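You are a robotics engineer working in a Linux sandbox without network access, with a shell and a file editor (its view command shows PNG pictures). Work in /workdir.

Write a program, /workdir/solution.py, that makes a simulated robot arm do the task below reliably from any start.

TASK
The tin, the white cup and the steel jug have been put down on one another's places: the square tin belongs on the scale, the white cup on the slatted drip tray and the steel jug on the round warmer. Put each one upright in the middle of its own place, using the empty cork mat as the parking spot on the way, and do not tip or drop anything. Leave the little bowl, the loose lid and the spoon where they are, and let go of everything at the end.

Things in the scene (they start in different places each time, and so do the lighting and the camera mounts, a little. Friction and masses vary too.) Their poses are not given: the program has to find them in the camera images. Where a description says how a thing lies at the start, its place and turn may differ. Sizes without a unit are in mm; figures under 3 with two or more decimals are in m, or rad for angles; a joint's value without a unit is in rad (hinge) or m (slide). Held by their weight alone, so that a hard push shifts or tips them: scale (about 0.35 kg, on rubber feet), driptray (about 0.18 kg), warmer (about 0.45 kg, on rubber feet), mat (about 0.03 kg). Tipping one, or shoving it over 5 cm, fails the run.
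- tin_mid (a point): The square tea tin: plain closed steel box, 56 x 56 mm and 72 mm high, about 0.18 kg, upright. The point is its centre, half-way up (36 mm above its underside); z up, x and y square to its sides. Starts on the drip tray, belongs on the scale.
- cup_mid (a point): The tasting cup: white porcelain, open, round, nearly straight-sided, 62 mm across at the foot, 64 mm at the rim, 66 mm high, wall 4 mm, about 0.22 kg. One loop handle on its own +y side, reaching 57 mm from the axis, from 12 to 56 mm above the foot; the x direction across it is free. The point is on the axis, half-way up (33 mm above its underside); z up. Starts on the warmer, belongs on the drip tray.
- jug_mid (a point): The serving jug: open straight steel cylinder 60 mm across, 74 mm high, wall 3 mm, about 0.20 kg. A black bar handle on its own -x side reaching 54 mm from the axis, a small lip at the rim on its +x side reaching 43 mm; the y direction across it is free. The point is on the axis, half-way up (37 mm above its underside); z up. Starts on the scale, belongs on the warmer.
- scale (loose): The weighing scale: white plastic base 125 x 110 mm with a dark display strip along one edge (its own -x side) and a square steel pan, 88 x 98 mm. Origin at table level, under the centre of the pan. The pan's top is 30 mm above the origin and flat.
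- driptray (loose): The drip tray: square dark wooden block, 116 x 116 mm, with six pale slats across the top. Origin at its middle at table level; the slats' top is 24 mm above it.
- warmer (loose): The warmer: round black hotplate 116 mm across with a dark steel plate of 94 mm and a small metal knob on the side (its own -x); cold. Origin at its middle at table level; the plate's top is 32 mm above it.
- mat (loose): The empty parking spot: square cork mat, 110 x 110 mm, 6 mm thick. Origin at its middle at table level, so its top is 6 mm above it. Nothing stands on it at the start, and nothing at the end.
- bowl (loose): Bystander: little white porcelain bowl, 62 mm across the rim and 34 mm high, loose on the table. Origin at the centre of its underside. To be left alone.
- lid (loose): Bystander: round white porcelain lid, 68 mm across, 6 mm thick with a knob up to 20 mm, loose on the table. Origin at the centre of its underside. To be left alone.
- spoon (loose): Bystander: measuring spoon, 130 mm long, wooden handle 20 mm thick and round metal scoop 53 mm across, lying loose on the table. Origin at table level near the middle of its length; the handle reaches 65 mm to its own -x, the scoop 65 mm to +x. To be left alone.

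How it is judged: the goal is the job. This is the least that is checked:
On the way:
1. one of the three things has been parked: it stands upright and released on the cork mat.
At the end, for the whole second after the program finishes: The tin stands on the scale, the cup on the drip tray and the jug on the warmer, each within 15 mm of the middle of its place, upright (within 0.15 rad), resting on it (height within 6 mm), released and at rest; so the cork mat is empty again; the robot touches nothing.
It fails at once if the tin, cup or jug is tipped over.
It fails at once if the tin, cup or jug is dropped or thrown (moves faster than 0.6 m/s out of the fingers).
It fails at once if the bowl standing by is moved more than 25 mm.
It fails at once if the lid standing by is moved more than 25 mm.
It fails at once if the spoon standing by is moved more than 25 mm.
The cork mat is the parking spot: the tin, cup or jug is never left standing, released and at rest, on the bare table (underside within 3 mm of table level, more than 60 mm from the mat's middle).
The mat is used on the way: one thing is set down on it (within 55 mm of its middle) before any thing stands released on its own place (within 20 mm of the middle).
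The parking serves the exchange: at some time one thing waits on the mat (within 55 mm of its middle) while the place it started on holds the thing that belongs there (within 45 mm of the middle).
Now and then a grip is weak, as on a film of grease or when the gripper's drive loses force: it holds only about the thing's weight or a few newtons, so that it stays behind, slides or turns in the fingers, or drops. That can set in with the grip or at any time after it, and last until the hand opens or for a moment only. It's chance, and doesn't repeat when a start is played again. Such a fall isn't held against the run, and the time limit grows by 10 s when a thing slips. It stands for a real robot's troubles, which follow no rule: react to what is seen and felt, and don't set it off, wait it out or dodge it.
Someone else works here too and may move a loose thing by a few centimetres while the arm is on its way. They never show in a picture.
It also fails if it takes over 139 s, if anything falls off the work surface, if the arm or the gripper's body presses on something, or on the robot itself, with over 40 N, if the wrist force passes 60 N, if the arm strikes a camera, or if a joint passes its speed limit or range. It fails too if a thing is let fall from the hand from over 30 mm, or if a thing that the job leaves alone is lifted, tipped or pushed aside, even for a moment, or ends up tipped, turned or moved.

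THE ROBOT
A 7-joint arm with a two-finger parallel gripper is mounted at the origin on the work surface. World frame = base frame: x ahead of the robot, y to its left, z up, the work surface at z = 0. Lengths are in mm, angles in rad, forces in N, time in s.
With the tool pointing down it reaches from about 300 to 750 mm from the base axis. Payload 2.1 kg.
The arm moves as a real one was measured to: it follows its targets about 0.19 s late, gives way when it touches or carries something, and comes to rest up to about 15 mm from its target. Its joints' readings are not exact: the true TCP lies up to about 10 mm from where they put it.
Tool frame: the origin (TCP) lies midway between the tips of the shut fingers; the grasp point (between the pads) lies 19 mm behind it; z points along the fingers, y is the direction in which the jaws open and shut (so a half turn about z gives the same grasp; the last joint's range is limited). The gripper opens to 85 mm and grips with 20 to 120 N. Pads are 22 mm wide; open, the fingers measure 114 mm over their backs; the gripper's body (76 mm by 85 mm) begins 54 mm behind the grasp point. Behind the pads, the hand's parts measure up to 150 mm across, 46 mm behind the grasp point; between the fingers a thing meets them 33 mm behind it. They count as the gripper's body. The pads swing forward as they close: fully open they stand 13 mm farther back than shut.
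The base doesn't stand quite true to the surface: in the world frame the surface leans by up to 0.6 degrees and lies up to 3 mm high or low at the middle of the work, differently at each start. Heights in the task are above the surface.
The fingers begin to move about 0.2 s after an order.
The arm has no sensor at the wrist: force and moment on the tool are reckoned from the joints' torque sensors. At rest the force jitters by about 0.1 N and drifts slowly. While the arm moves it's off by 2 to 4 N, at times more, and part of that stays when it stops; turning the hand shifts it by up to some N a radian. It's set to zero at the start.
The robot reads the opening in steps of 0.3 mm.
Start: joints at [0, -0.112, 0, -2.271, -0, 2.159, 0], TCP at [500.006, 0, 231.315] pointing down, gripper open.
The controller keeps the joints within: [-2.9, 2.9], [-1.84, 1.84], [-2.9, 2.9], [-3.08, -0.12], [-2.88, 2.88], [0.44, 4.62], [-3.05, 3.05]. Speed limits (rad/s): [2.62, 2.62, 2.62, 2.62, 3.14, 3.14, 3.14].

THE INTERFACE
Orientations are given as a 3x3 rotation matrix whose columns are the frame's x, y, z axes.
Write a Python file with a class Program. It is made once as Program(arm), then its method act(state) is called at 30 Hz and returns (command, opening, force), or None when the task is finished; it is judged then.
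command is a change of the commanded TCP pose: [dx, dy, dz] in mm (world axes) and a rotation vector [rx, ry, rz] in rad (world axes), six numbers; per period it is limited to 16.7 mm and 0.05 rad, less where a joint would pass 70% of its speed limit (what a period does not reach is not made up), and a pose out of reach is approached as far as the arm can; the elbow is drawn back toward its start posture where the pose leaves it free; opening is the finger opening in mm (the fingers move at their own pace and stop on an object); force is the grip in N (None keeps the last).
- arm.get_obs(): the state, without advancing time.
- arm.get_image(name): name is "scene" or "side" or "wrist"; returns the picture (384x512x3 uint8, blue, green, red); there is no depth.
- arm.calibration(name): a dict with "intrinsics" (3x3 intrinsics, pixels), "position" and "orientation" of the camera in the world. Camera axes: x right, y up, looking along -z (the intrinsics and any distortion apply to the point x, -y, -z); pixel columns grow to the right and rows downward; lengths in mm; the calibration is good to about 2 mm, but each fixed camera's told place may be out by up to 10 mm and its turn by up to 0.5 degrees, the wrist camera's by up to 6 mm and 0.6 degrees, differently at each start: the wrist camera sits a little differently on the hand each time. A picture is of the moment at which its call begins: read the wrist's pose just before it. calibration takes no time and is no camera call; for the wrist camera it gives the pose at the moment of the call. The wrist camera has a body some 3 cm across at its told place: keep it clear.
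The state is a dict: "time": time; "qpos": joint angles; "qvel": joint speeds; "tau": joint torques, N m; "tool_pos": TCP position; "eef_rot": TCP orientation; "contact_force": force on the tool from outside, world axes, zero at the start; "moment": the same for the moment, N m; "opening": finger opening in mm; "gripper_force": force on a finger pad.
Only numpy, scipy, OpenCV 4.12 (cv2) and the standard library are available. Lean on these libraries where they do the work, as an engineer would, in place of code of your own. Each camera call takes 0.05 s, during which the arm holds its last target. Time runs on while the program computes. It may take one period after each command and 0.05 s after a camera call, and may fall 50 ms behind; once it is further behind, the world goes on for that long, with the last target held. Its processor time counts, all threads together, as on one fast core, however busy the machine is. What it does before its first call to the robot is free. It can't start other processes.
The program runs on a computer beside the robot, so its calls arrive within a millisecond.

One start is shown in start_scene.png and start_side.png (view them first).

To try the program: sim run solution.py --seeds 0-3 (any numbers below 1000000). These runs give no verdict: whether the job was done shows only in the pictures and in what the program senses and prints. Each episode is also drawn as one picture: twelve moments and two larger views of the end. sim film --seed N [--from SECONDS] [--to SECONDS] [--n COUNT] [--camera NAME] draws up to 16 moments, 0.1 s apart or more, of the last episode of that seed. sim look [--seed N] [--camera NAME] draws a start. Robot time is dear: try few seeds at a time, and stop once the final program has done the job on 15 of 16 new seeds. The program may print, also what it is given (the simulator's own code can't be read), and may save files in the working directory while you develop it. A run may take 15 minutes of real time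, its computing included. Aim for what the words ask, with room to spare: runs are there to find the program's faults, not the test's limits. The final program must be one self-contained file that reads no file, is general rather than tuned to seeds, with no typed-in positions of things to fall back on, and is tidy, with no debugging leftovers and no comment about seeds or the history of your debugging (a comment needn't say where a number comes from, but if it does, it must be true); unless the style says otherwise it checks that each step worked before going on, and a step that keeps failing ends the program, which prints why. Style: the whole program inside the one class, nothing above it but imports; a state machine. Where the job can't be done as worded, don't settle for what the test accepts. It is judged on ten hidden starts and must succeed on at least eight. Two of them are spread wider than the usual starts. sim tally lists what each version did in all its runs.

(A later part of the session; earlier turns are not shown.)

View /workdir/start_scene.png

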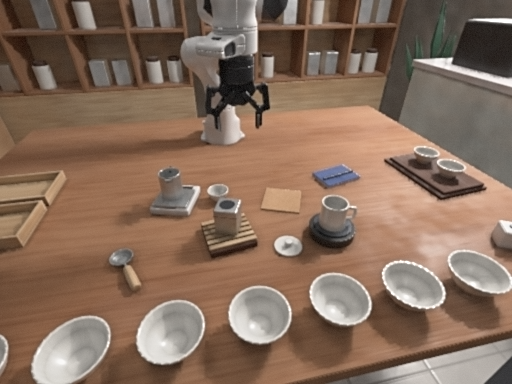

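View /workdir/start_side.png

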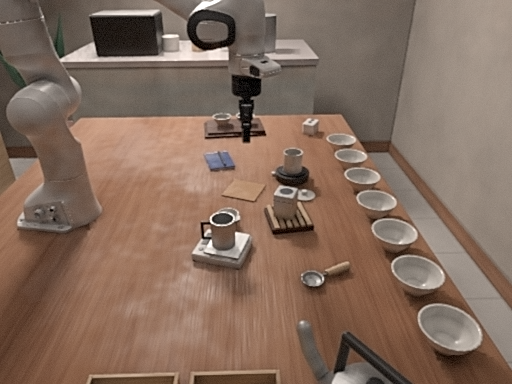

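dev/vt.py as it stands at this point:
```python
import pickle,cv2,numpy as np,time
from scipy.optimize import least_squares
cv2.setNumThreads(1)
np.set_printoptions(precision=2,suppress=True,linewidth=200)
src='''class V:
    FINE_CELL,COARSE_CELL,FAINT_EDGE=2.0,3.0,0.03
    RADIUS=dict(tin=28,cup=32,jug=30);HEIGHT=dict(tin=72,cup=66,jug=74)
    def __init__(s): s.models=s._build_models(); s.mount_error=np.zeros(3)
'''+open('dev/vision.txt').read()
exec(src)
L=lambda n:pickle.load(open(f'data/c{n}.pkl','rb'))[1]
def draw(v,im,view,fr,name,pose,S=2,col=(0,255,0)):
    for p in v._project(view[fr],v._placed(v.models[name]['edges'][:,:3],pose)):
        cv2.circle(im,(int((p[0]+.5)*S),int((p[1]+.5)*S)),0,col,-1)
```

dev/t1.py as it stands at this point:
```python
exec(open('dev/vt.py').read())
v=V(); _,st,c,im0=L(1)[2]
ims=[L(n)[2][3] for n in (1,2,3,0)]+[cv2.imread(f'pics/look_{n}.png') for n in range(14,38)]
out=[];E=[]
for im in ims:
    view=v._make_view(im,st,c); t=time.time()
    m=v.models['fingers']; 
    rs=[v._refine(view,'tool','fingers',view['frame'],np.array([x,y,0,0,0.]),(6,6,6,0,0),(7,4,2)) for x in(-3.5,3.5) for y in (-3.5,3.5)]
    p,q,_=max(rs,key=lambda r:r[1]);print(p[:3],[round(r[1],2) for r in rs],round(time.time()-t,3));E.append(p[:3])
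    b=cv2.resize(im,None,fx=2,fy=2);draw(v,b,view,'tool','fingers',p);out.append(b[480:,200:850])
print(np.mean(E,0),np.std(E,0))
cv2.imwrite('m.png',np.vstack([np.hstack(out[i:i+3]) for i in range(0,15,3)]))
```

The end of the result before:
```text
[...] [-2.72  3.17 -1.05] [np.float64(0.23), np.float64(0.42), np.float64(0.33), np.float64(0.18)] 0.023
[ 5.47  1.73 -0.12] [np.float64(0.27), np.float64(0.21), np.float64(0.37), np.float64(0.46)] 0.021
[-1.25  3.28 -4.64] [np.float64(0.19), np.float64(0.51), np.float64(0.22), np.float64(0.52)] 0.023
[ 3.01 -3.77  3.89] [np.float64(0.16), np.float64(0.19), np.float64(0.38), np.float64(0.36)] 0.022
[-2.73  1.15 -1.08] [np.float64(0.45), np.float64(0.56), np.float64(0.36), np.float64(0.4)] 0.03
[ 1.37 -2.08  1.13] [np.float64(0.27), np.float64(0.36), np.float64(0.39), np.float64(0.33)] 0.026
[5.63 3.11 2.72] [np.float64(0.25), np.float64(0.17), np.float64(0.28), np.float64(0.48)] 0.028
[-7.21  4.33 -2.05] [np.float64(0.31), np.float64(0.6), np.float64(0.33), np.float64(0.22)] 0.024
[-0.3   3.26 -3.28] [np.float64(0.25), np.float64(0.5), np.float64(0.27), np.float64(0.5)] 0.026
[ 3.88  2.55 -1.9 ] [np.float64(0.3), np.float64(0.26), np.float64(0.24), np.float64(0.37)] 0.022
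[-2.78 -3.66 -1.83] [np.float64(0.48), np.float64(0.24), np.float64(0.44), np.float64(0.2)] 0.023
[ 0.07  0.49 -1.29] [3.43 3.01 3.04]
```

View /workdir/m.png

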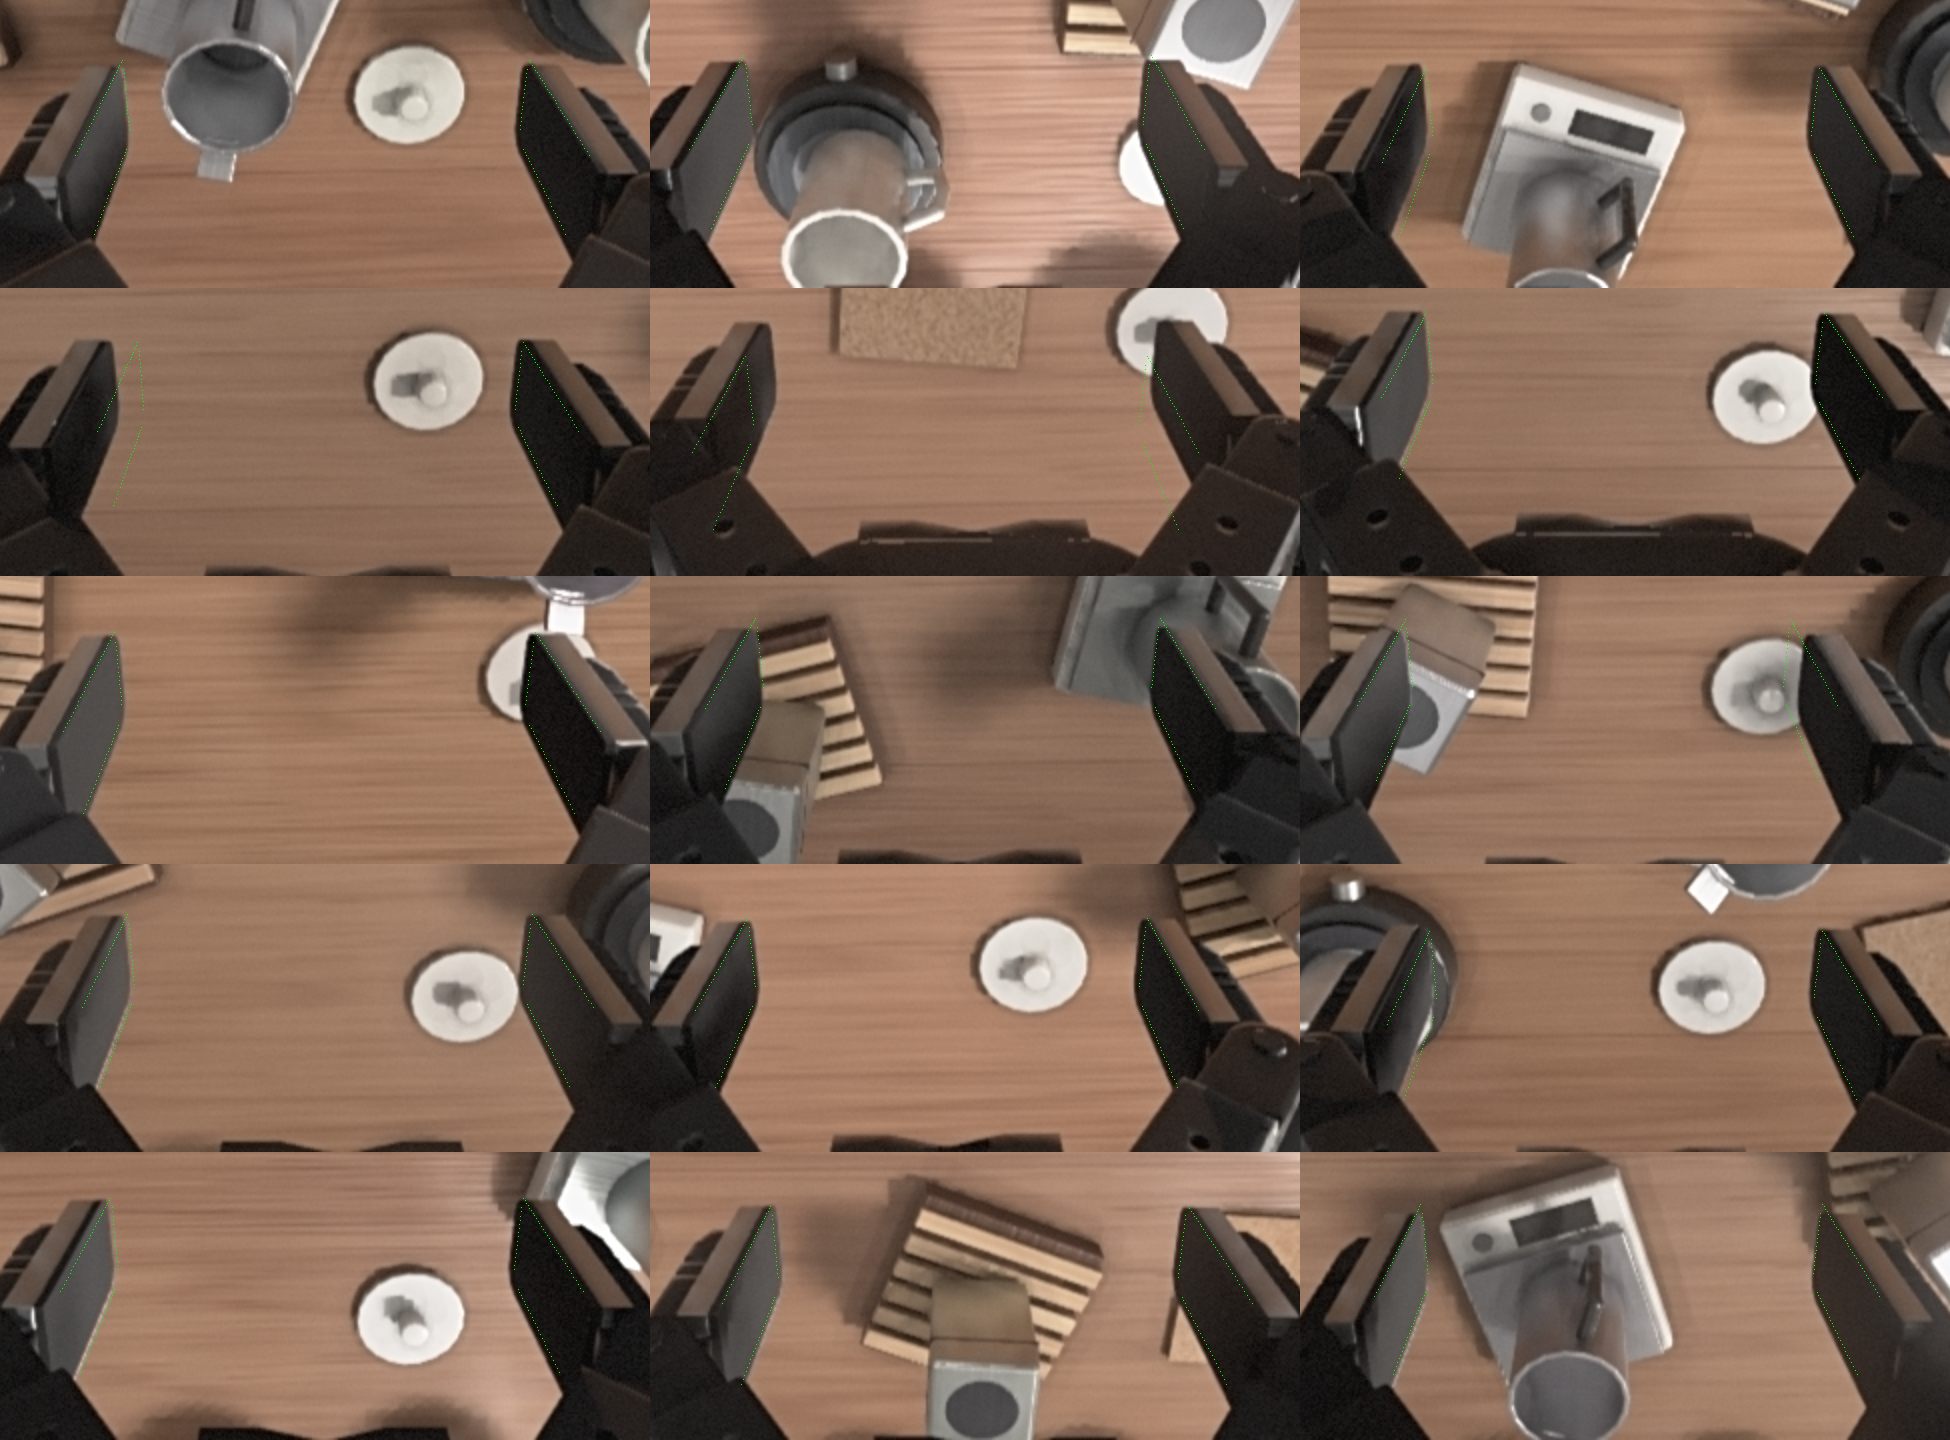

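```bash
cd /workdir; cat > dev/t1b.py <<'E'
exec(open('dev/vt.py').read())
v=V(); _,st,c,im0=L(1)[2]
P=v._make_view(im0,st,c)['tool']
def bp(px,ax,val):
    u=np.array([60+px[0]/4-.5,230+px[1]/4-.5]);A=[P[0]-u[0]*P[2],P[1]-u[1]*P[2],np.r_[np.eye(3)[ax],-val]];A=np.array(A)
    return np.linalg.solve(A[:,:3],-A[:,3])
for nm,pts,ax,val in [('tip',[(383,165),(392,280),(1185,165),(1175,280)],2,-15),('far',[(383,340),(326,482),(1184,340),(1252,482)],0,11),('link',[(330,516),(380,584),(1256,526),(1212,588)],0,18),('outer',[(215,228),(132,362),(1356,230),(1456,358)],0,-7),('knuckle',[(105,378),(45,420),(1490,382),(1550,428)],0,-13.5)]:
    print(nm,[bp(p,ax,val) for p in pts])
E
python3 dev/t1b.py
```

```text
tip [array([ -7.34,  43.52, -15.  ]), array([  7.1 ,  43.78, -15.  ]), array([ -7.34, -42.7 , -15.  ]), array([  7.11, -43.02, -15.  ])]
far [array([ 11.  ,  43.73, -20.28]), array([ 11.  ,  43.56, -41.04]), array([ 11.  , -42.83, -20.28]), array([ 11.  , -42.98, -41.05])]
link [array([ 18.  ,  44.85, -37.86]), array([ 18.  ,  37.81, -46.02]), array([ 18.  , -44.84, -39.13]), array([ 18.  , -38.25, -46.48])]
outer [array([ -7.  ,  57.19, -26.56]), array([ -7.  ,  56.47, -46.91]), array([ -7.  , -56.14, -26.91]), array([ -7.  , -56.51, -46.4 ])]
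knuckle [array([-13.5 ,  53.1 , -57.09]), array([-13.5 ,  55.37, -61.71]), array([-13.5 , -52.58, -57.55]), array([-13.5 , -54.37, -62.55])]
```

```bash
cd /workdir; python3 - <<'E'
s=open('dev/vision.txt').read()
a=s.index("        # Outline of the two open pads"); b=s.index("        models[\"fingers\"]")
s=s[:a]+'''        # Silhouette of the two open fingers in the tool frame: tip, far edge, link and back.
        outline = [((7.2, 43.2, -15), (-7.2, 43.2, -15)), ((11, 43.2, -41), (11, 43.2, -20)),
                   ((18, 38, -46.2), (18, 44.8, -38.5)), ((-7, 56.6, -27), (-7, 56.6, -46))]
        pads = [line(np.multiply(a, (1, side, 1)), np.multiply(b, (1, side, 1)), side, 1.0)
                for side in (1, -1) for a, b in outline]
'''+s[b:]
s+='''
    def _mount_offset(self, views):
        """How far the open fingers appear from where the told camera place puts them."""
        view = dict(views[0], channels=np.mean([v["channels"] for v in views], axis=0))
        edges = self.models["fingers"]["edges"]
        pixels = self._project(view["tool"], edges[:, :3])
        ahead = self._project(view["tool"], edges[:, :3] + edges[:, 3:6]) - pixels
        normals = ahead[:, ::-1] * [1, -1] * edges[:, 6:] / np.linalg.norm(ahead, axis=1)[:, None]
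        grid = np.mgrid[-9:10, -9:10, -9:10:2].reshape(3, -1).T.astype(float)
        spots = self._project(view["tool"], (grid[:, None] + edges[:, :3]).reshape(-1, 3))
        spots = spots.reshape(len(grid), -1, 2)
        light, dark = (cv2.remap(view["channels"][..., 0], np.float32(spots + k * normals), None,
                                 cv2.INTER_LINEAR, borderMode=cv2.BORDER_REPLICATE)
                       for k in (2, -2))
        start = np.r_[grid[np.tanh(2 * (light - dark)).mean(1).argmax()], 0, 0]
        pose, match, _ = self._refine(view, "tool", "fingers", view["frame"], start,
                                      (3, 3, 3, 0, 0), (3, 2))
        return pose[:3], match
'''
open('dev/vision.txt','w').write(s)
E
cat > dev/t1.py <<'E'
exec(open('dev/vt.py').read())
v=V(); _,st,c,im0=L(1)[2]
ims=[L(n)[2][3] for n in (1,2,3,0)]+[cv2.imread(f'pics/look_{n}.png') for n in range(14,38)]
out=[];E=[]
for im in ims:
    view=v._make_view(im,st,c); t=time.time()
    p,q=v._mount_offset([view]);print(p,round(q,2),round(time.time()-t,3));E.append(p[:3])
print(np.mean(E,0),np.std(E,0))
for n in (1,2,3,0):
    v.mount_error=np.zeros(3)
    print([v._mount_offset([v._make_view(e[3],e[1],e[2])])[0] for e in L(n)[2:]])
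    v.mount_error=-v._mount_offset([v._make_view(e[3],e[1],e[2]) for e in L(n)[2:]])[0];print(v.mount_error)
    res={}
    for k,e in enumerate(L(n)[2:]):
        view=v._make_view(e[3],e[1],e[2]);b=cv2.resize(e[3],None,fx=2,fy=2)
        for name,th,h in [('scale','jug',30),('driptray','tin',24),('warmer','cup',32),('mat',None,6)]:
            t=time.time()
            c=v._search(view,name,view['clear'],(520,0),(260,440),0,3);t1=time.time()-t
            rs=[]
            for p in c:
                cl=view['clear'].copy()
                if th: v._hide(cl,view['world'],v._body(th)+p[:3]+[0,0,h])
                rs.append(v._refine(view,'world',name,cl,p,(8,8,8,.15 if name!='warmer' else 0,0)))
            p,q,vis=max(rs,key=lambda r:r[1]*r[2]**.5)
            s=f"{k} {p[:4]} q{q:.2f} v{vis:.2f} others {[round(float(r[1]),2) for r in rs]} t{t1:.2f} {time.time()-t:.2f}"
            draw(v,b,view,'world',name,p)
            if th:
                c=v._search(view,th,view['clear'],p,(40,40),p[2]+h,3)
                rs=[v._refine(view,'world',th,view['clear'],x,(5,5,5,.15 if th=='tin' else 0,0)) for x in c]
                p2,q,vis=max(rs,key=lambda r:r[1]*r[2]**.5);s+=f"  {th} {p2[:4]-np.r_[p[:3],0]} q{q:.2f} v{vis:.2f} {[round(float(r[1]),2) for r in rs]}"
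                draw(v,b,view,'world',th,p2,col=(255,0,255))
            res.setdefault(name,[]).append(s)
        if k in(1,3):out.append(b)
    for name in res: print(name);print('\n'.join(res[name]))
cv2.imwrite('m.png',np.vstack([np.hstack(out[i:i+2]) for i in range(0,4,2)]))
E
python3 dev/t1.py
```

View /workdir/m.png

```text
[ 8.16 -2.88  6.71] 0.39 0.045
[7.55 4.05 9.13] 0.37 0.023
[-3.67  8.5   6.63] 0.4 0.024
[ 4.   -0.7   4.49] 0.41 0.024
[-9.43  9.37  3.97] 0.31 0.028
[-9.14  5.66 -0.8 ] 0.29 0.023
[ 4.83 -2.83 10.23] 0.36 0.025
[4.59 1.42 8.98] 0.35 0.023
[6.47 2.17 5.72] 0.36 0.026
[-8.13  6.93  7.13] 0.37 0.025
[-4.94 -5.81  8.52] 0.42 0.025
[10.1  -1.96  9.77] 0.4 0.023
[ 2.48 -0.12  3.99] 0.37 0.025
[ 5.12 -3.8   4.73] 0.42 0.023
[ 7.92 -2.17 10.96] 0.35 0.025
[3.58 5.61 7.18] 0.34 0.024
[8.4  0.81 8.24] 0.34 0.024
[0.73 0.98 2.37] 0.43 0.022
[ 8.61 -1.44  5.84] 0.39 0.025
[6.57 3.36 6.97] 0.37 0.022
[ 4.3  -1.03  5.86] 0.36 0.023
[ 2.63 -0.57  9.74] 0.34 0.027
[-2.75 -8.02 -2.41] 0.28 0.025
[ 6.11 -1.02  8.9 ] 0.35 0.023
[-3.21  2.06  9.03] 0.5 0.03
[7.91 3.49 6.33] 0.37 0.025
[9.94 0.88 8.86] 0.33 0.026
[ 4.52 -4.18  7.04] 0.38 0.025
[2.97 0.67 6.57] [5.72 4.11 3.08]
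[array([ 8.16, -2.88,  6.71]), array([ 8.48, -2.9 ,  7.72]), array([ 8.5 , -2.91,  7.53]), array([ 8.5 , -2.88,  7.37]), array([ 8.49, -2.87,  8.32]), array([ 8.49, -2.88,  7.39])]
[-8.44  2.88 -7.58]
scale
0 [569.7  -42.19  18.08   5.92] q0.86 v0.87 others [0.86, 0.86, 0.52] t0.70 0.73  jug [11.55  4.52 28.15  0.  ] q0.82 v1.00 [0.82, 0.33, 0.35]
1 [565.16 -50.83  21.76   5.9 ] q0.77 v0.87 others [0.77, 0.75, 0.77] t0.69 0.72  jug [13.95 10.12 21.58  0.  ] q0.69 v1.00 [0.69, 0.42, 0.37]
2 [576.33 -52.82   0.41   5.9 ] q0.74 v0.86 others [0.74, 0.72, 0.46] t0.69 0.72  jug [16.34  0.33 25.86  0.  ] q0.77 v1.00 [0.77, 0.48, 0.33]
3 [572.82 -45.11  13.41   5.9 ] q0.73 v0.74 others [0.73, 0.37, 0.59] t0.67 0.69  jug [12.42  5.29 30.41  0.  ] q0.77 v0.37 [0.77, 0.33, 0.3]
4 [578.43 -44.38  18.69   5.92] q0.84 v0.65 others [0.84, 0.77, 0.35] t0.68 0.70  jug [ 9.44  3.45 29.7   0.  ] q0.79 v0.63 [0.79, 0.31, 0.32]
5 [568.29 -41.85  12.9    5.91] q0.81 v0.80 others [0.81, 0.81, 0.34] t0.69 0.72  jug [11.38  6.45 29.17  0.  ] q0.78 v0.60 [0.78, 0.36, 0.34]
driptray
0 [ 569.63 -236.45   21.55    0.2 ] q0.91 v0.39 others [0.37, 0.91, 0.32] t0.35 0.37  tin [-4.57 -2.92 26.05  1.22] q0.73 v0.28 [0.73, 0.24, 0.34]
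1 [ 567.09 -244.43   20.55    0.2 ] q0.92 v0.52 others [0.92, 0.66, 0.92] t0.37 0.39  tin [ 0.62 -3.13 14.96  1.3 ] q0.81 v1.00 [0.81, 0.57, 0.46]
2 [ 574.37 -242.01   15.97    0.21] q0.90 v0.29 others [0.9, 0.28, 0.23] t0.35 0.36  tin [-27.    43.38  20.67   1.3 ] q0.60 v0.22 [0.6, 0.6, 0.45]
3 [607.12 384.08   3.2   -0.04] q0.30 v0.38 others [0.29, 0.15, 0.3] t0.34 0.36  tin [-40.34 -33.16  20.88   1.47] q0.17 v1.00 [0.16, 0.17, 0.1]
4 [543.79 299.07  -4.33   3.04] q0.23 v0.50 others [0.18, 0.23, 0.17] t0.36 0.38  tin [ 43.49 -42.83  19.6    0.03] q0.30 v0.87 [0.2, 0.3, 0.17]
5 [ 567.84 -239.85   19.72    0.2 ] q0.90 v0.49 others [0.85, 0.9, 0.32] t0.37 0.39  tin [-1.61 -2.78 21.32  1.26] q0.71 v0.74 [0.71, 0.47, 0.46]
warmer
0 [551.51 172.44  -1.58   0.  ] q0.46 v0.72 others [0.43, 0.33, 0.46] t0.02 0.04  cup [ 6.56  5.71 46.38  0.  ] q0.93 v1.00 [0.93, 0.33, 0.23]
1 [540.59 153.59  -3.28   0.  ] q0.48 v0.74 others [0.44, 0.48, 0.47] t0.02 0.04  cup [18.06 25.96 37.07  0.  ] q0.94 v0.65 [0.94, 0.37, 0.34]
2 [559.26 171.58   7.18   0.  ] q0.73 v0.74 others [0.73, 0.7, 0.41] t0.02 0.04  cup [ 0.64  2.46 40.34  0.  ] q0.91 v1.00 [0.91, 0.39, 0.23]
3 [556.84 175.69  12.99   0.  ] q0.75 v0.71 others [0.75, 0.35, 0.64] t0.02 0.04  cup [ 1.41  1.91 36.95  0.  ] q0.91 v1.00 [0.91, 0.18, 0.27]
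4 [569.87 189.86  -7.44   0.  ] q0.49 v0.70 others [0.49, 0.49, 0.31] t0.02 0.04  cup [ -5.53 -15.89  56.1    0.  ] q0.95 v1.00 [0.68, 0.95, 0.19]
5 [576.5  -60.26  -6.94   0.  ] q0.33 v0.71 others [0.22, 0.33, 0.18] t0.02 0.04  cup [13.82 35.61 39.66  0.  ] q0.59 v0.60 [0.59, 0.21, 0.2]
mat
0 [423.66  53.09  14.01   1.33] q0.89 v1.00 others [0.89, 0.72, 0.8] t0.19 0.21
1 [421.7   49.76   8.71   1.32] q0.87 v1.00 others [0.87, 0.66, 0.65] t0.19 0.21
2 [426.01  51.88  17.45   1.32] q0.87 v1.00 others [0.87, 0.69, 0.87] t0.19 0.21
3 [425.47  55.59  17.25   1.32] q0.89 v1.00 others [0.89, 0.84, 0.7] t0.19 0.21
4 [431.82  50.83  13.8    1.33] q0.85 v1.00 others [0.85, 0.83, 0.85] t0.19 0.21
5 [422.51  58.67   0.33   1.33] q0.81 v0.58 others [0.81, 0.52, 0.74] t0.19 0.21
[array([7.55, 4.04, 9.13]), array([7.88, 3.98, 9.38]), array([7.87, 4.01, 5.88]), array([7.86, 4.02, 6.1 ]), array([7.79, 4.03, 6.37]), array([7.88, 4.  , 7.96])]
[-7.82 -4.02 -8.09]
scale
0 [687.21 -65.43  -0.42   6.  ] q0.46 v0.76 others [0.43, 0.4, 0.46] t0.68 0.70  jug [-2.22 13.91 34.75  0.  ] q0.69 v0.70 [0.69, 0.59, 0.33]
1 [ 547.19 -354.63   16.46    0.38] q0.77 v0.88 others [0.77, 0.77, 0.71] t0.65 0.68  jug [ 4.15 -2.85 25.65  0.  ] q0.67 v1.00 [0.67, 0.41, 0.4]
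2 [560.92 133.08   0.74   0.02] q0.44 v0.89 others [0.45, 0.38, 0.44] t0.64 0.67  jug [  2.94 -17.5   29.83   0.  ] q0.39 v1.00 [0.3, 0.39, 0.34]
3 [571.71 337.07  -0.85  -0.  ] q0.43 v0.80 others [0.39, 0.29, 0.43] t0.65 0.68  jug [-39.61  24.83  30.95   0.  ] q0.25 v0.70 [0.23, 0.25, 0.2]
4 [566.89 110.62  -6.48   4.66] q0.58 v0.56 others [0.58, 0.4, 0.43] t0.65 0.67  jug [-20.2  -37.03  34.86   0.  ] q0.39 v1.00 [0.39, 0.38, 0.32]
5 [ 550.17 -359.14    6.86    0.37] q0.67 v0.77 others [0.67, 0.65, 0.55] t0.65 0.67  jug [ 2.22  3.98 35.18  0.  ] q0.81 v0.58 [0.81, 0.27, 0.26]
driptray
0 [557.06 126.64  14.01  -0.05] q0.88 v0.46 others [0.88, 0.33, 0.33] t0.33 0.35  tin [-0.74  1.4  15.82  1.3 ] q0.75 v0.91 [0.75, 0.28, 0.28]
1 [555.02 122.17  11.78  -0.05] q0.88 v0.53 others [0.92, 0.78, 0.88] t0.33 0.34  tin [-0.95  4.11 14.84  1.29] q0.81 v1.00 [0.81, 0.4, 0.33]
2 [559.21 126.64  16.38   3.08] q0.90 v0.57 others [0.9, 0.62, 0.69] t0.34 0.36  tin [-0.51 -4.38 11.73  1.22] q0.87 v1.00 [0.87, 0.4, 0.5]
3 [559.06 136.54  15.55   3.08] q0.64 v0.54 others [0.64, 0.5, 0.4] t0.34 0.36  tin [ -2.71 -11.59  18.53   1.21] q0.82 v0.97 [0.82, 0.35, 0.33]
4 [563.75 122.27  15.05  -0.06] q0.89 v0.47 others [0.89, 0.49, 0.37] t0.34 0.36  tin [-4.09  0.19 17.37  1.3 ] q0.80 v1.00 [0.8, 0.38, 0.35]
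5 [ 440.39 -197.33   -0.21    0.  ] q0.30 v0.55 others [0.29, 0.3, 0.28] t0.34 0.36  tin [-38.66  27.64  22.75   0.07] q0.22 v0.98 [0.21, 0.19, 0.22]
warmer
0 [652.62 -49.17  -1.77   0.  ] q0.29 v0.73 others [0.29, 0.21, 0.29] t0.02 0.03  cup [-21.01   3.42  38.98   0.  ] q0.38 v1.00 [0.38, 0.3, 0.34]
1 [652.69 -75.69  -8.31   0.  ] q0.57 v0.72 others [0.57, 0.37, 0.37] t0.02 0.03  cup [36.37 22.78 39.56  0.  ] q0.90 v0.70 [0.9, 0.3, 0.38]
2 [667.23 -63.53  -4.6    0.  ] q0.49 v0.60 others [0.46, 0.26, 0.49] t0.02 0.04  cup [27.25  0.69 36.78  0.  ] q0.88 v0.58 [0.88, 0.43, 0.28]
3 [506.43 130.74   7.4    0.  ] q0.27 v0.73 others [0.21, 0.21, 0.27] t0.02 0.04  cup [41.2  41.53 25.03  0.  ] q0.24 v1.00 [0.19, 0.24, 0.2]
4 [548.61 112.78  -2.46   0.  ] q0.40 v0.70 others [0.35, 0.35, 0.4] t0.02 0.04  cup [16.1   7.08 31.26  0.  ] q0.30 v1.00 [0.26, 0.27, 0.3]
5 [652.63 -72.66  -6.57   0.  ] q0.43 v0.59 others [0.43, 0.39, 0.37] t0.02 0.03  cup [-20.95 -19.6   32.39   0.  ] q0.38 v0.56 [0.38, 0.36, 0.38]
mat
0 [566.57 128.2    8.77   1.51] q0.67 v0.91 others [0.67, 0.54, 0.78] t0.18 0.20
1 [565.73 134.66  -4.85   1.52] q0.72 v1.00 others [0.68, 0.72, 0.57] t0.18 0.19
2 [569.72 335.44  10.74  -0.02] q0.87 v1.00 others [0.87, 0.66, 0.72] t0.18 0.20
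3 [567.83 337.86  13.02  -0.02] q0.89 v0.92 others [0.89, 0.7, 0.56] t0.18 0.20
4 [572.42 330.82  13.88  -0.02] q0.95 v0.62 others [0.95, 0.74, 0.94] t0.18 0.19
5 [ 559.   -363.82   -2.83    0.37] q0.72 v1.00 others [0.72, 0.64, 0.48] t0.18 0.20
[array([-3.67,  8.5 ,  6.63]), array([-1.75,  7.28, -1.83]), array([10.33, -1.31,  8.63]), array([-2.98,  8.66,  7.55]), array([-3.31,  8.46, -2.16]), array([10.37, -1.29,  8.5 ])]
[-10.31   1.27  -8.55]
scale
0 [709.27 -27.42  14.4    5.96] q0.82 v0.88 others [0.82, 0.81, 0.59] t0.67 0.70  jug [-0.6   3.59 30.74  0.  ] q0.92 v0.23 [0.92, 0.31, 0.32]
1 [707.85 -31.16  10.65   5.93] q0.78 v0.81 others [0.78, 0.74, 0.78] t0.65 0.67  jug [ 1.91  6.11 29.34  0.  ] q0.71 v0.47 [0.34, 0.71, 0.32]
2 [716.37 -31.6    1.74   5.96] q0.80 v0.73 others [0.8, 0.79, 0.48] t0.67 0.69  jug [ 3.6   0.95 29.66  0.  ] q0.88 v0.22 [0.88, 0.36, 0.44]
3 [622.11 211.11  -0.79   0.37] q0.35 v0.86 others [0.45, 0.35, 0.4] t0.64 0.66  jug [ 6.3  13.17 36.26  0.  ] q0.56 v1.00 [0.56, 0.37, 0.27]
4 [715.54 -32.68  13.01   5.97] q0.84 v0.70 others [0.84, 0.84, 0.49] t0.64 0.66  jug [-40.89  19.47  30.93   0.  ] q0.36 v0.42 [0.36, 0.19, 0.32]
5 [494.29  95.64   5.13   1.23] q0.44 v0.63 others [0.44, 0.4, 0.37] t0.65 0.68  jug [ 12. -40.  30.   0.] q0.00 v0.00 [0.0, 0.0, 0.0]
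driptray
0 [511.97  97.06  14.47   2.79] q0.91 v0.46 others [0.91, 0.81, 0.74] t0.34 0.36  tin [-0.16 -0.53 13.91  1.24] q0.93 v1.00 [0.93, 0.45, 0.45]
1 [510.62  93.34  12.54   2.79] q0.94 v0.48 others [0.94, 0.94, 0.78] t0.34 0.36  tin [ 0.43  5.64 10.34  1.26] q0.91 v1.00 [0.91, 0.48, 0.39]
2 [512.71  99.29  15.73   2.79] q0.93 v0.55 others [0.91, 0.58, 0.93] t0.34 0.35  tin [ 0.02 -7.17  9.26  1.23] q0.90 v1.00 [0.9, 0.54, 0.47]
3 [531.93 153.03  12.88   2.8 ] q0.36 v0.52 others [0.35, 0.36, 0.34] t0.34 0.36  tin [-26.44  -9.33  22.27   1.42] q0.37 v1.00 [0.37, 0.3, 0.3]
4 [518.12  91.95  12.81   2.8 ] q0.90 v0.50 others [0.9, 0.41, 0.23] t0.33 0.36  tin [-3.86 -2.49 18.64  1.23] q0.86 v1.00 [0.86, 0.49, 0.3]
5 [510.4   94.11  11.51   2.8 ] q0.96 v0.24 others [0.96, 0.71, 0.28] t0.34 0.36  tin [ 20.04 -37.77  24.2    0.61] q0.49 v0.08 [0.43, 0.0, 0.49]
warmer
0 [639.46 243.87 -20.67   0.  ] q0.53 v0.59 others [0.26, 0.53, 0.35] t0.02 0.03  cup [ 6.54  2.01 35.11  0.  ] q0.72 v0.42 [0.72, 0.2, 0.35]
1 [615.16 211.17  -4.43   0.  ] q0.68 v0.70 others [0.68, 0.44, 0.38] t0.02 0.04  cup [16.82 19.85 33.02  0.  ] q0.94 v0.37 [0.94, 0.38, 0.31]
2 [625.07 217.84  -1.09   0.  ] q0.68 v0.74 others [0.68, 0.62, 0.42] t0.02 0.03  cup [ 3.28  2.7  42.58  0.  ] q0.90 v1.00 [0.9, 0.31, 0.27]
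3 [638.   221.84  -4.2    0.  ] q0.46 v0.66 others [0.46, 0.43, 0.24] t0.02 0.03  cup [-12.08  -0.16  50.23   0.  ] q0.82 v0.97 [0.82, 0.38, 0.15]
4 [622.74 211.1   -6.85   0.  ] q0.56 v0.59 others [0.32, 0.56, 0.29] t0.02 0.04  cup [12.55 15.86 38.27  0.  ] q0.83 v0.48 [0.83, 0.4, 0.3]
5 [491.74  79.91  -1.5    0.  ] q0.34 v0.50 others [0.34, 0.2, 0.14] t0.02 0.03  cup [-31.79 -37.85  31.6    0.  ] q0.31 v0.26 [0.26, 0.31, 0.26]
mat
0 [517.17  97.78   6.66   1.22] q0.76 v1.00 others [0.63, 0.63, 0.76] t0.18 0.20
1 [ 544.96 -403.06   12.89    0.11] q0.91 v1.00 others [0.91, 0.91, 0.77] t0.19 0.21
2 [524.55 101.71  -4.56   1.22] q0.81 v1.00 others [0.81, 0.49, 0.51] t0.18 0.19
3 [537.18  98.23  -5.31   1.22] q0.65 v1.00 others [0.61, 0.65, 0.58] t0.18 0.20
4 [516.05  90.97   6.6    1.22] q0.70 v1.00 others [0.7, 0.79, 0.59] t0.18 0.21
5 [ 546.78 -400.33   10.53    0.11] q0.88 v0.68 others [0.88, 0.8, 0.87] t0.18 0.20
[array([ 4.  , -0.7 ,  4.48]), array([ 4.28, -0.71,  7.7 ]), array([ 4.31, -0.7 ,  8.65]), array([-8.57,  9.13,  3.67]), array([ 4.34, -0.69,  8.83]), array([ 4.3 , -0.7 , 11.29])]
[-4.26  0.69 -8.63]
scale
0 [ 504.55 -178.47   17.08    0.09] q0.76 v0.85 others [0.75, 0.76, 0.6] t0.66 0.69  jug [-1.35  3.3  26.41  0.  ] q0.85 v1.00 [0.85, 0.28, 0.26]
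1 [ 502.29 -183.53   14.86    0.08] q0.81 v0.93 others [0.81, 0.78, 0.51] t0.65 0.68  jug [-0.58  5.42 23.49  0.  ] q0.69 v1.00 [0.69, 0.42, 0.39]
2 [ 506.5  -179.69   16.7     0.1 ] q0.84 v0.70 others [0.8, 0.84, 0.38] t0.65 0.67  jug [-3.47  4.91 30.31  0.  ] q0.91 v0.32 [0.91, 0.26, 0.29]
3 [619.49 356.06  -3.31   0.75] q0.44 v0.67 others [0.44, 0.42, 0.31] t0.64 0.67  jug [-5.65 -1.47 32.32  0.  ] q0.69 v0.45 [0.69, 0.33, 0.56]
4 [617.73 349.85   1.55   1.57] q0.52 v0.68 others [0.41, 0.38, 0.52] t0.68 0.71  jug [-40. -40.  30.   0.] q0.00 v0.00 [0.0, 0.0, 0.0]
5 [ 502.94 -180.12   12.92    0.08] q0.81 v0.91 others [0.81, 0.73, 0.35] t0.66 0.69  jug [-1.45  5.41 28.59  0.  ] q0.83 v1.00 [0.83, 0.26, 0.33]
driptray
0 [488.89  -0.38  15.47   2.88] q0.89 v0.55 others [0.86, 0.89, 0.43] t0.34 0.36  tin [ 2.43 -3.82 17.7   0.33] q0.83 v1.00 [0.83, 0.39, 0.31]
1 [487.    -6.41  14.45   2.88] q0.92 v0.49 others [0.92, 0.39, 0.38] t0.33 0.35  tin [3.98 3.04 9.34 0.32] q0.89 v1.00 [0.89, 0.42, 0.54]
2 [490.21   1.04  20.07   2.88] q0.89 v0.51 others [0.89, 0.71, 0.4] t0.35 0.37  tin [ 2.38 -7.77 14.19  0.22] q0.80 v1.00 [0.8, 0.53, 0.4]
3 [490.24   4.34  17.65   2.88] q0.86 v0.51 others [0.88, 0.86, 0.79] t0.35 0.37  tin [ 0.74 -6.47 21.43  0.32] q0.74 v0.62 [0.74, 0.35, 0.35]
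4 [495.99  -2.66  12.5    2.88] q0.89 v0.42 others [0.89, 0.4, 0.35] t0.35 0.37  tin [ 0.03 -4.79 24.12  0.28] q0.81 v0.89 [0.81, 0.39, 0.27]
5 [487.05  -3.28  12.16   2.88] q0.89 v0.46 others [0.89, 0.43, 0.49] t0.34 0.36  tin [ 2.3   2.03 19.02  0.35] q0.72 v0.85 [0.72, 0.34, 0.41]
warmer
0 [ 495.62 -165.18    4.92    0.  ] q0.38 v0.72 others [0.38, 0.24, 0.35] t0.02 0.04  cup [ 12.97 -19.6   31.13   0.  ] q0.77 v1.00 [0.77, 0.29, 0.27]
1 [ 494.47 -170.26    0.87    0.  ] q0.34 v0.89 others [0.34, 0.36, 0.31] t0.02 0.04  cup [12.01 -7.98 26.99  0.  ] q0.80 v1.00 [0.8, 0.33, 0.3]
2 [603.39 330.74   2.78   0.  ] q0.53 v0.74 others [0.46, 0.5, 0.53] t0.02 0.03  cup [10.47 14.5  38.78  0.  ] q0.93 v0.80 [0.93, 0.34, 0.27]
3 [610.33 331.17  -2.55   0.  ] q0.43 v0.50 others [0.43, 0.25, 0.43] t0.02 0.04  cup [ 6.55 24.46 38.02  0.  ] q0.87 v0.43 [0.87, 0.41, 0.25]
4 [619.32 313.82  -2.86   0.  ] q0.48 v0.68 others [0.5, 0.52, 0.48] t0.02 0.03  cup [-14.77 -42.76  33.45   0.  ] q0.39 v0.50 [0.45, 0.37, 0.39]
5 [ 493.13 -166.94   -6.21    0.  ] q0.28 v0.73 others [0.26, 0.28, 0.28] t0.02 0.03  cup [12.46 -7.41 42.11  0.  ] q0.66 v1.00 [0.66, 0.26, 0.21]
mat
0 [ 515.23 -201.31   -5.28    0.07] q0.65 v1.00 others [0.65, 0.63, 0.54] t0.18 0.20
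1 [ 350.59 -347.55   12.19    0.38] q0.86 v0.88 others [0.86, 0.75, 0.66] t0.18 0.19
2 [498.55  -3.29   3.96   1.31] q0.70 v1.00 others [0.7, 0.5, 0.54] t0.20 0.22
3 [510.72 -11.61 -18.49   1.37] q0.45 v1.00 others [0.29, 0.38, 0.45] t0.19 0.22
4 [508.06   1.15  -4.39   1.31] q0.63 v0.95 others [0.55, 0.63, 0.42] t0.18 0.20
5 [ 516.38 -183.28    8.04    0.08] q0.65 v1.00 others [0.65, 0.62, 0.62] t0.19 0.21
```

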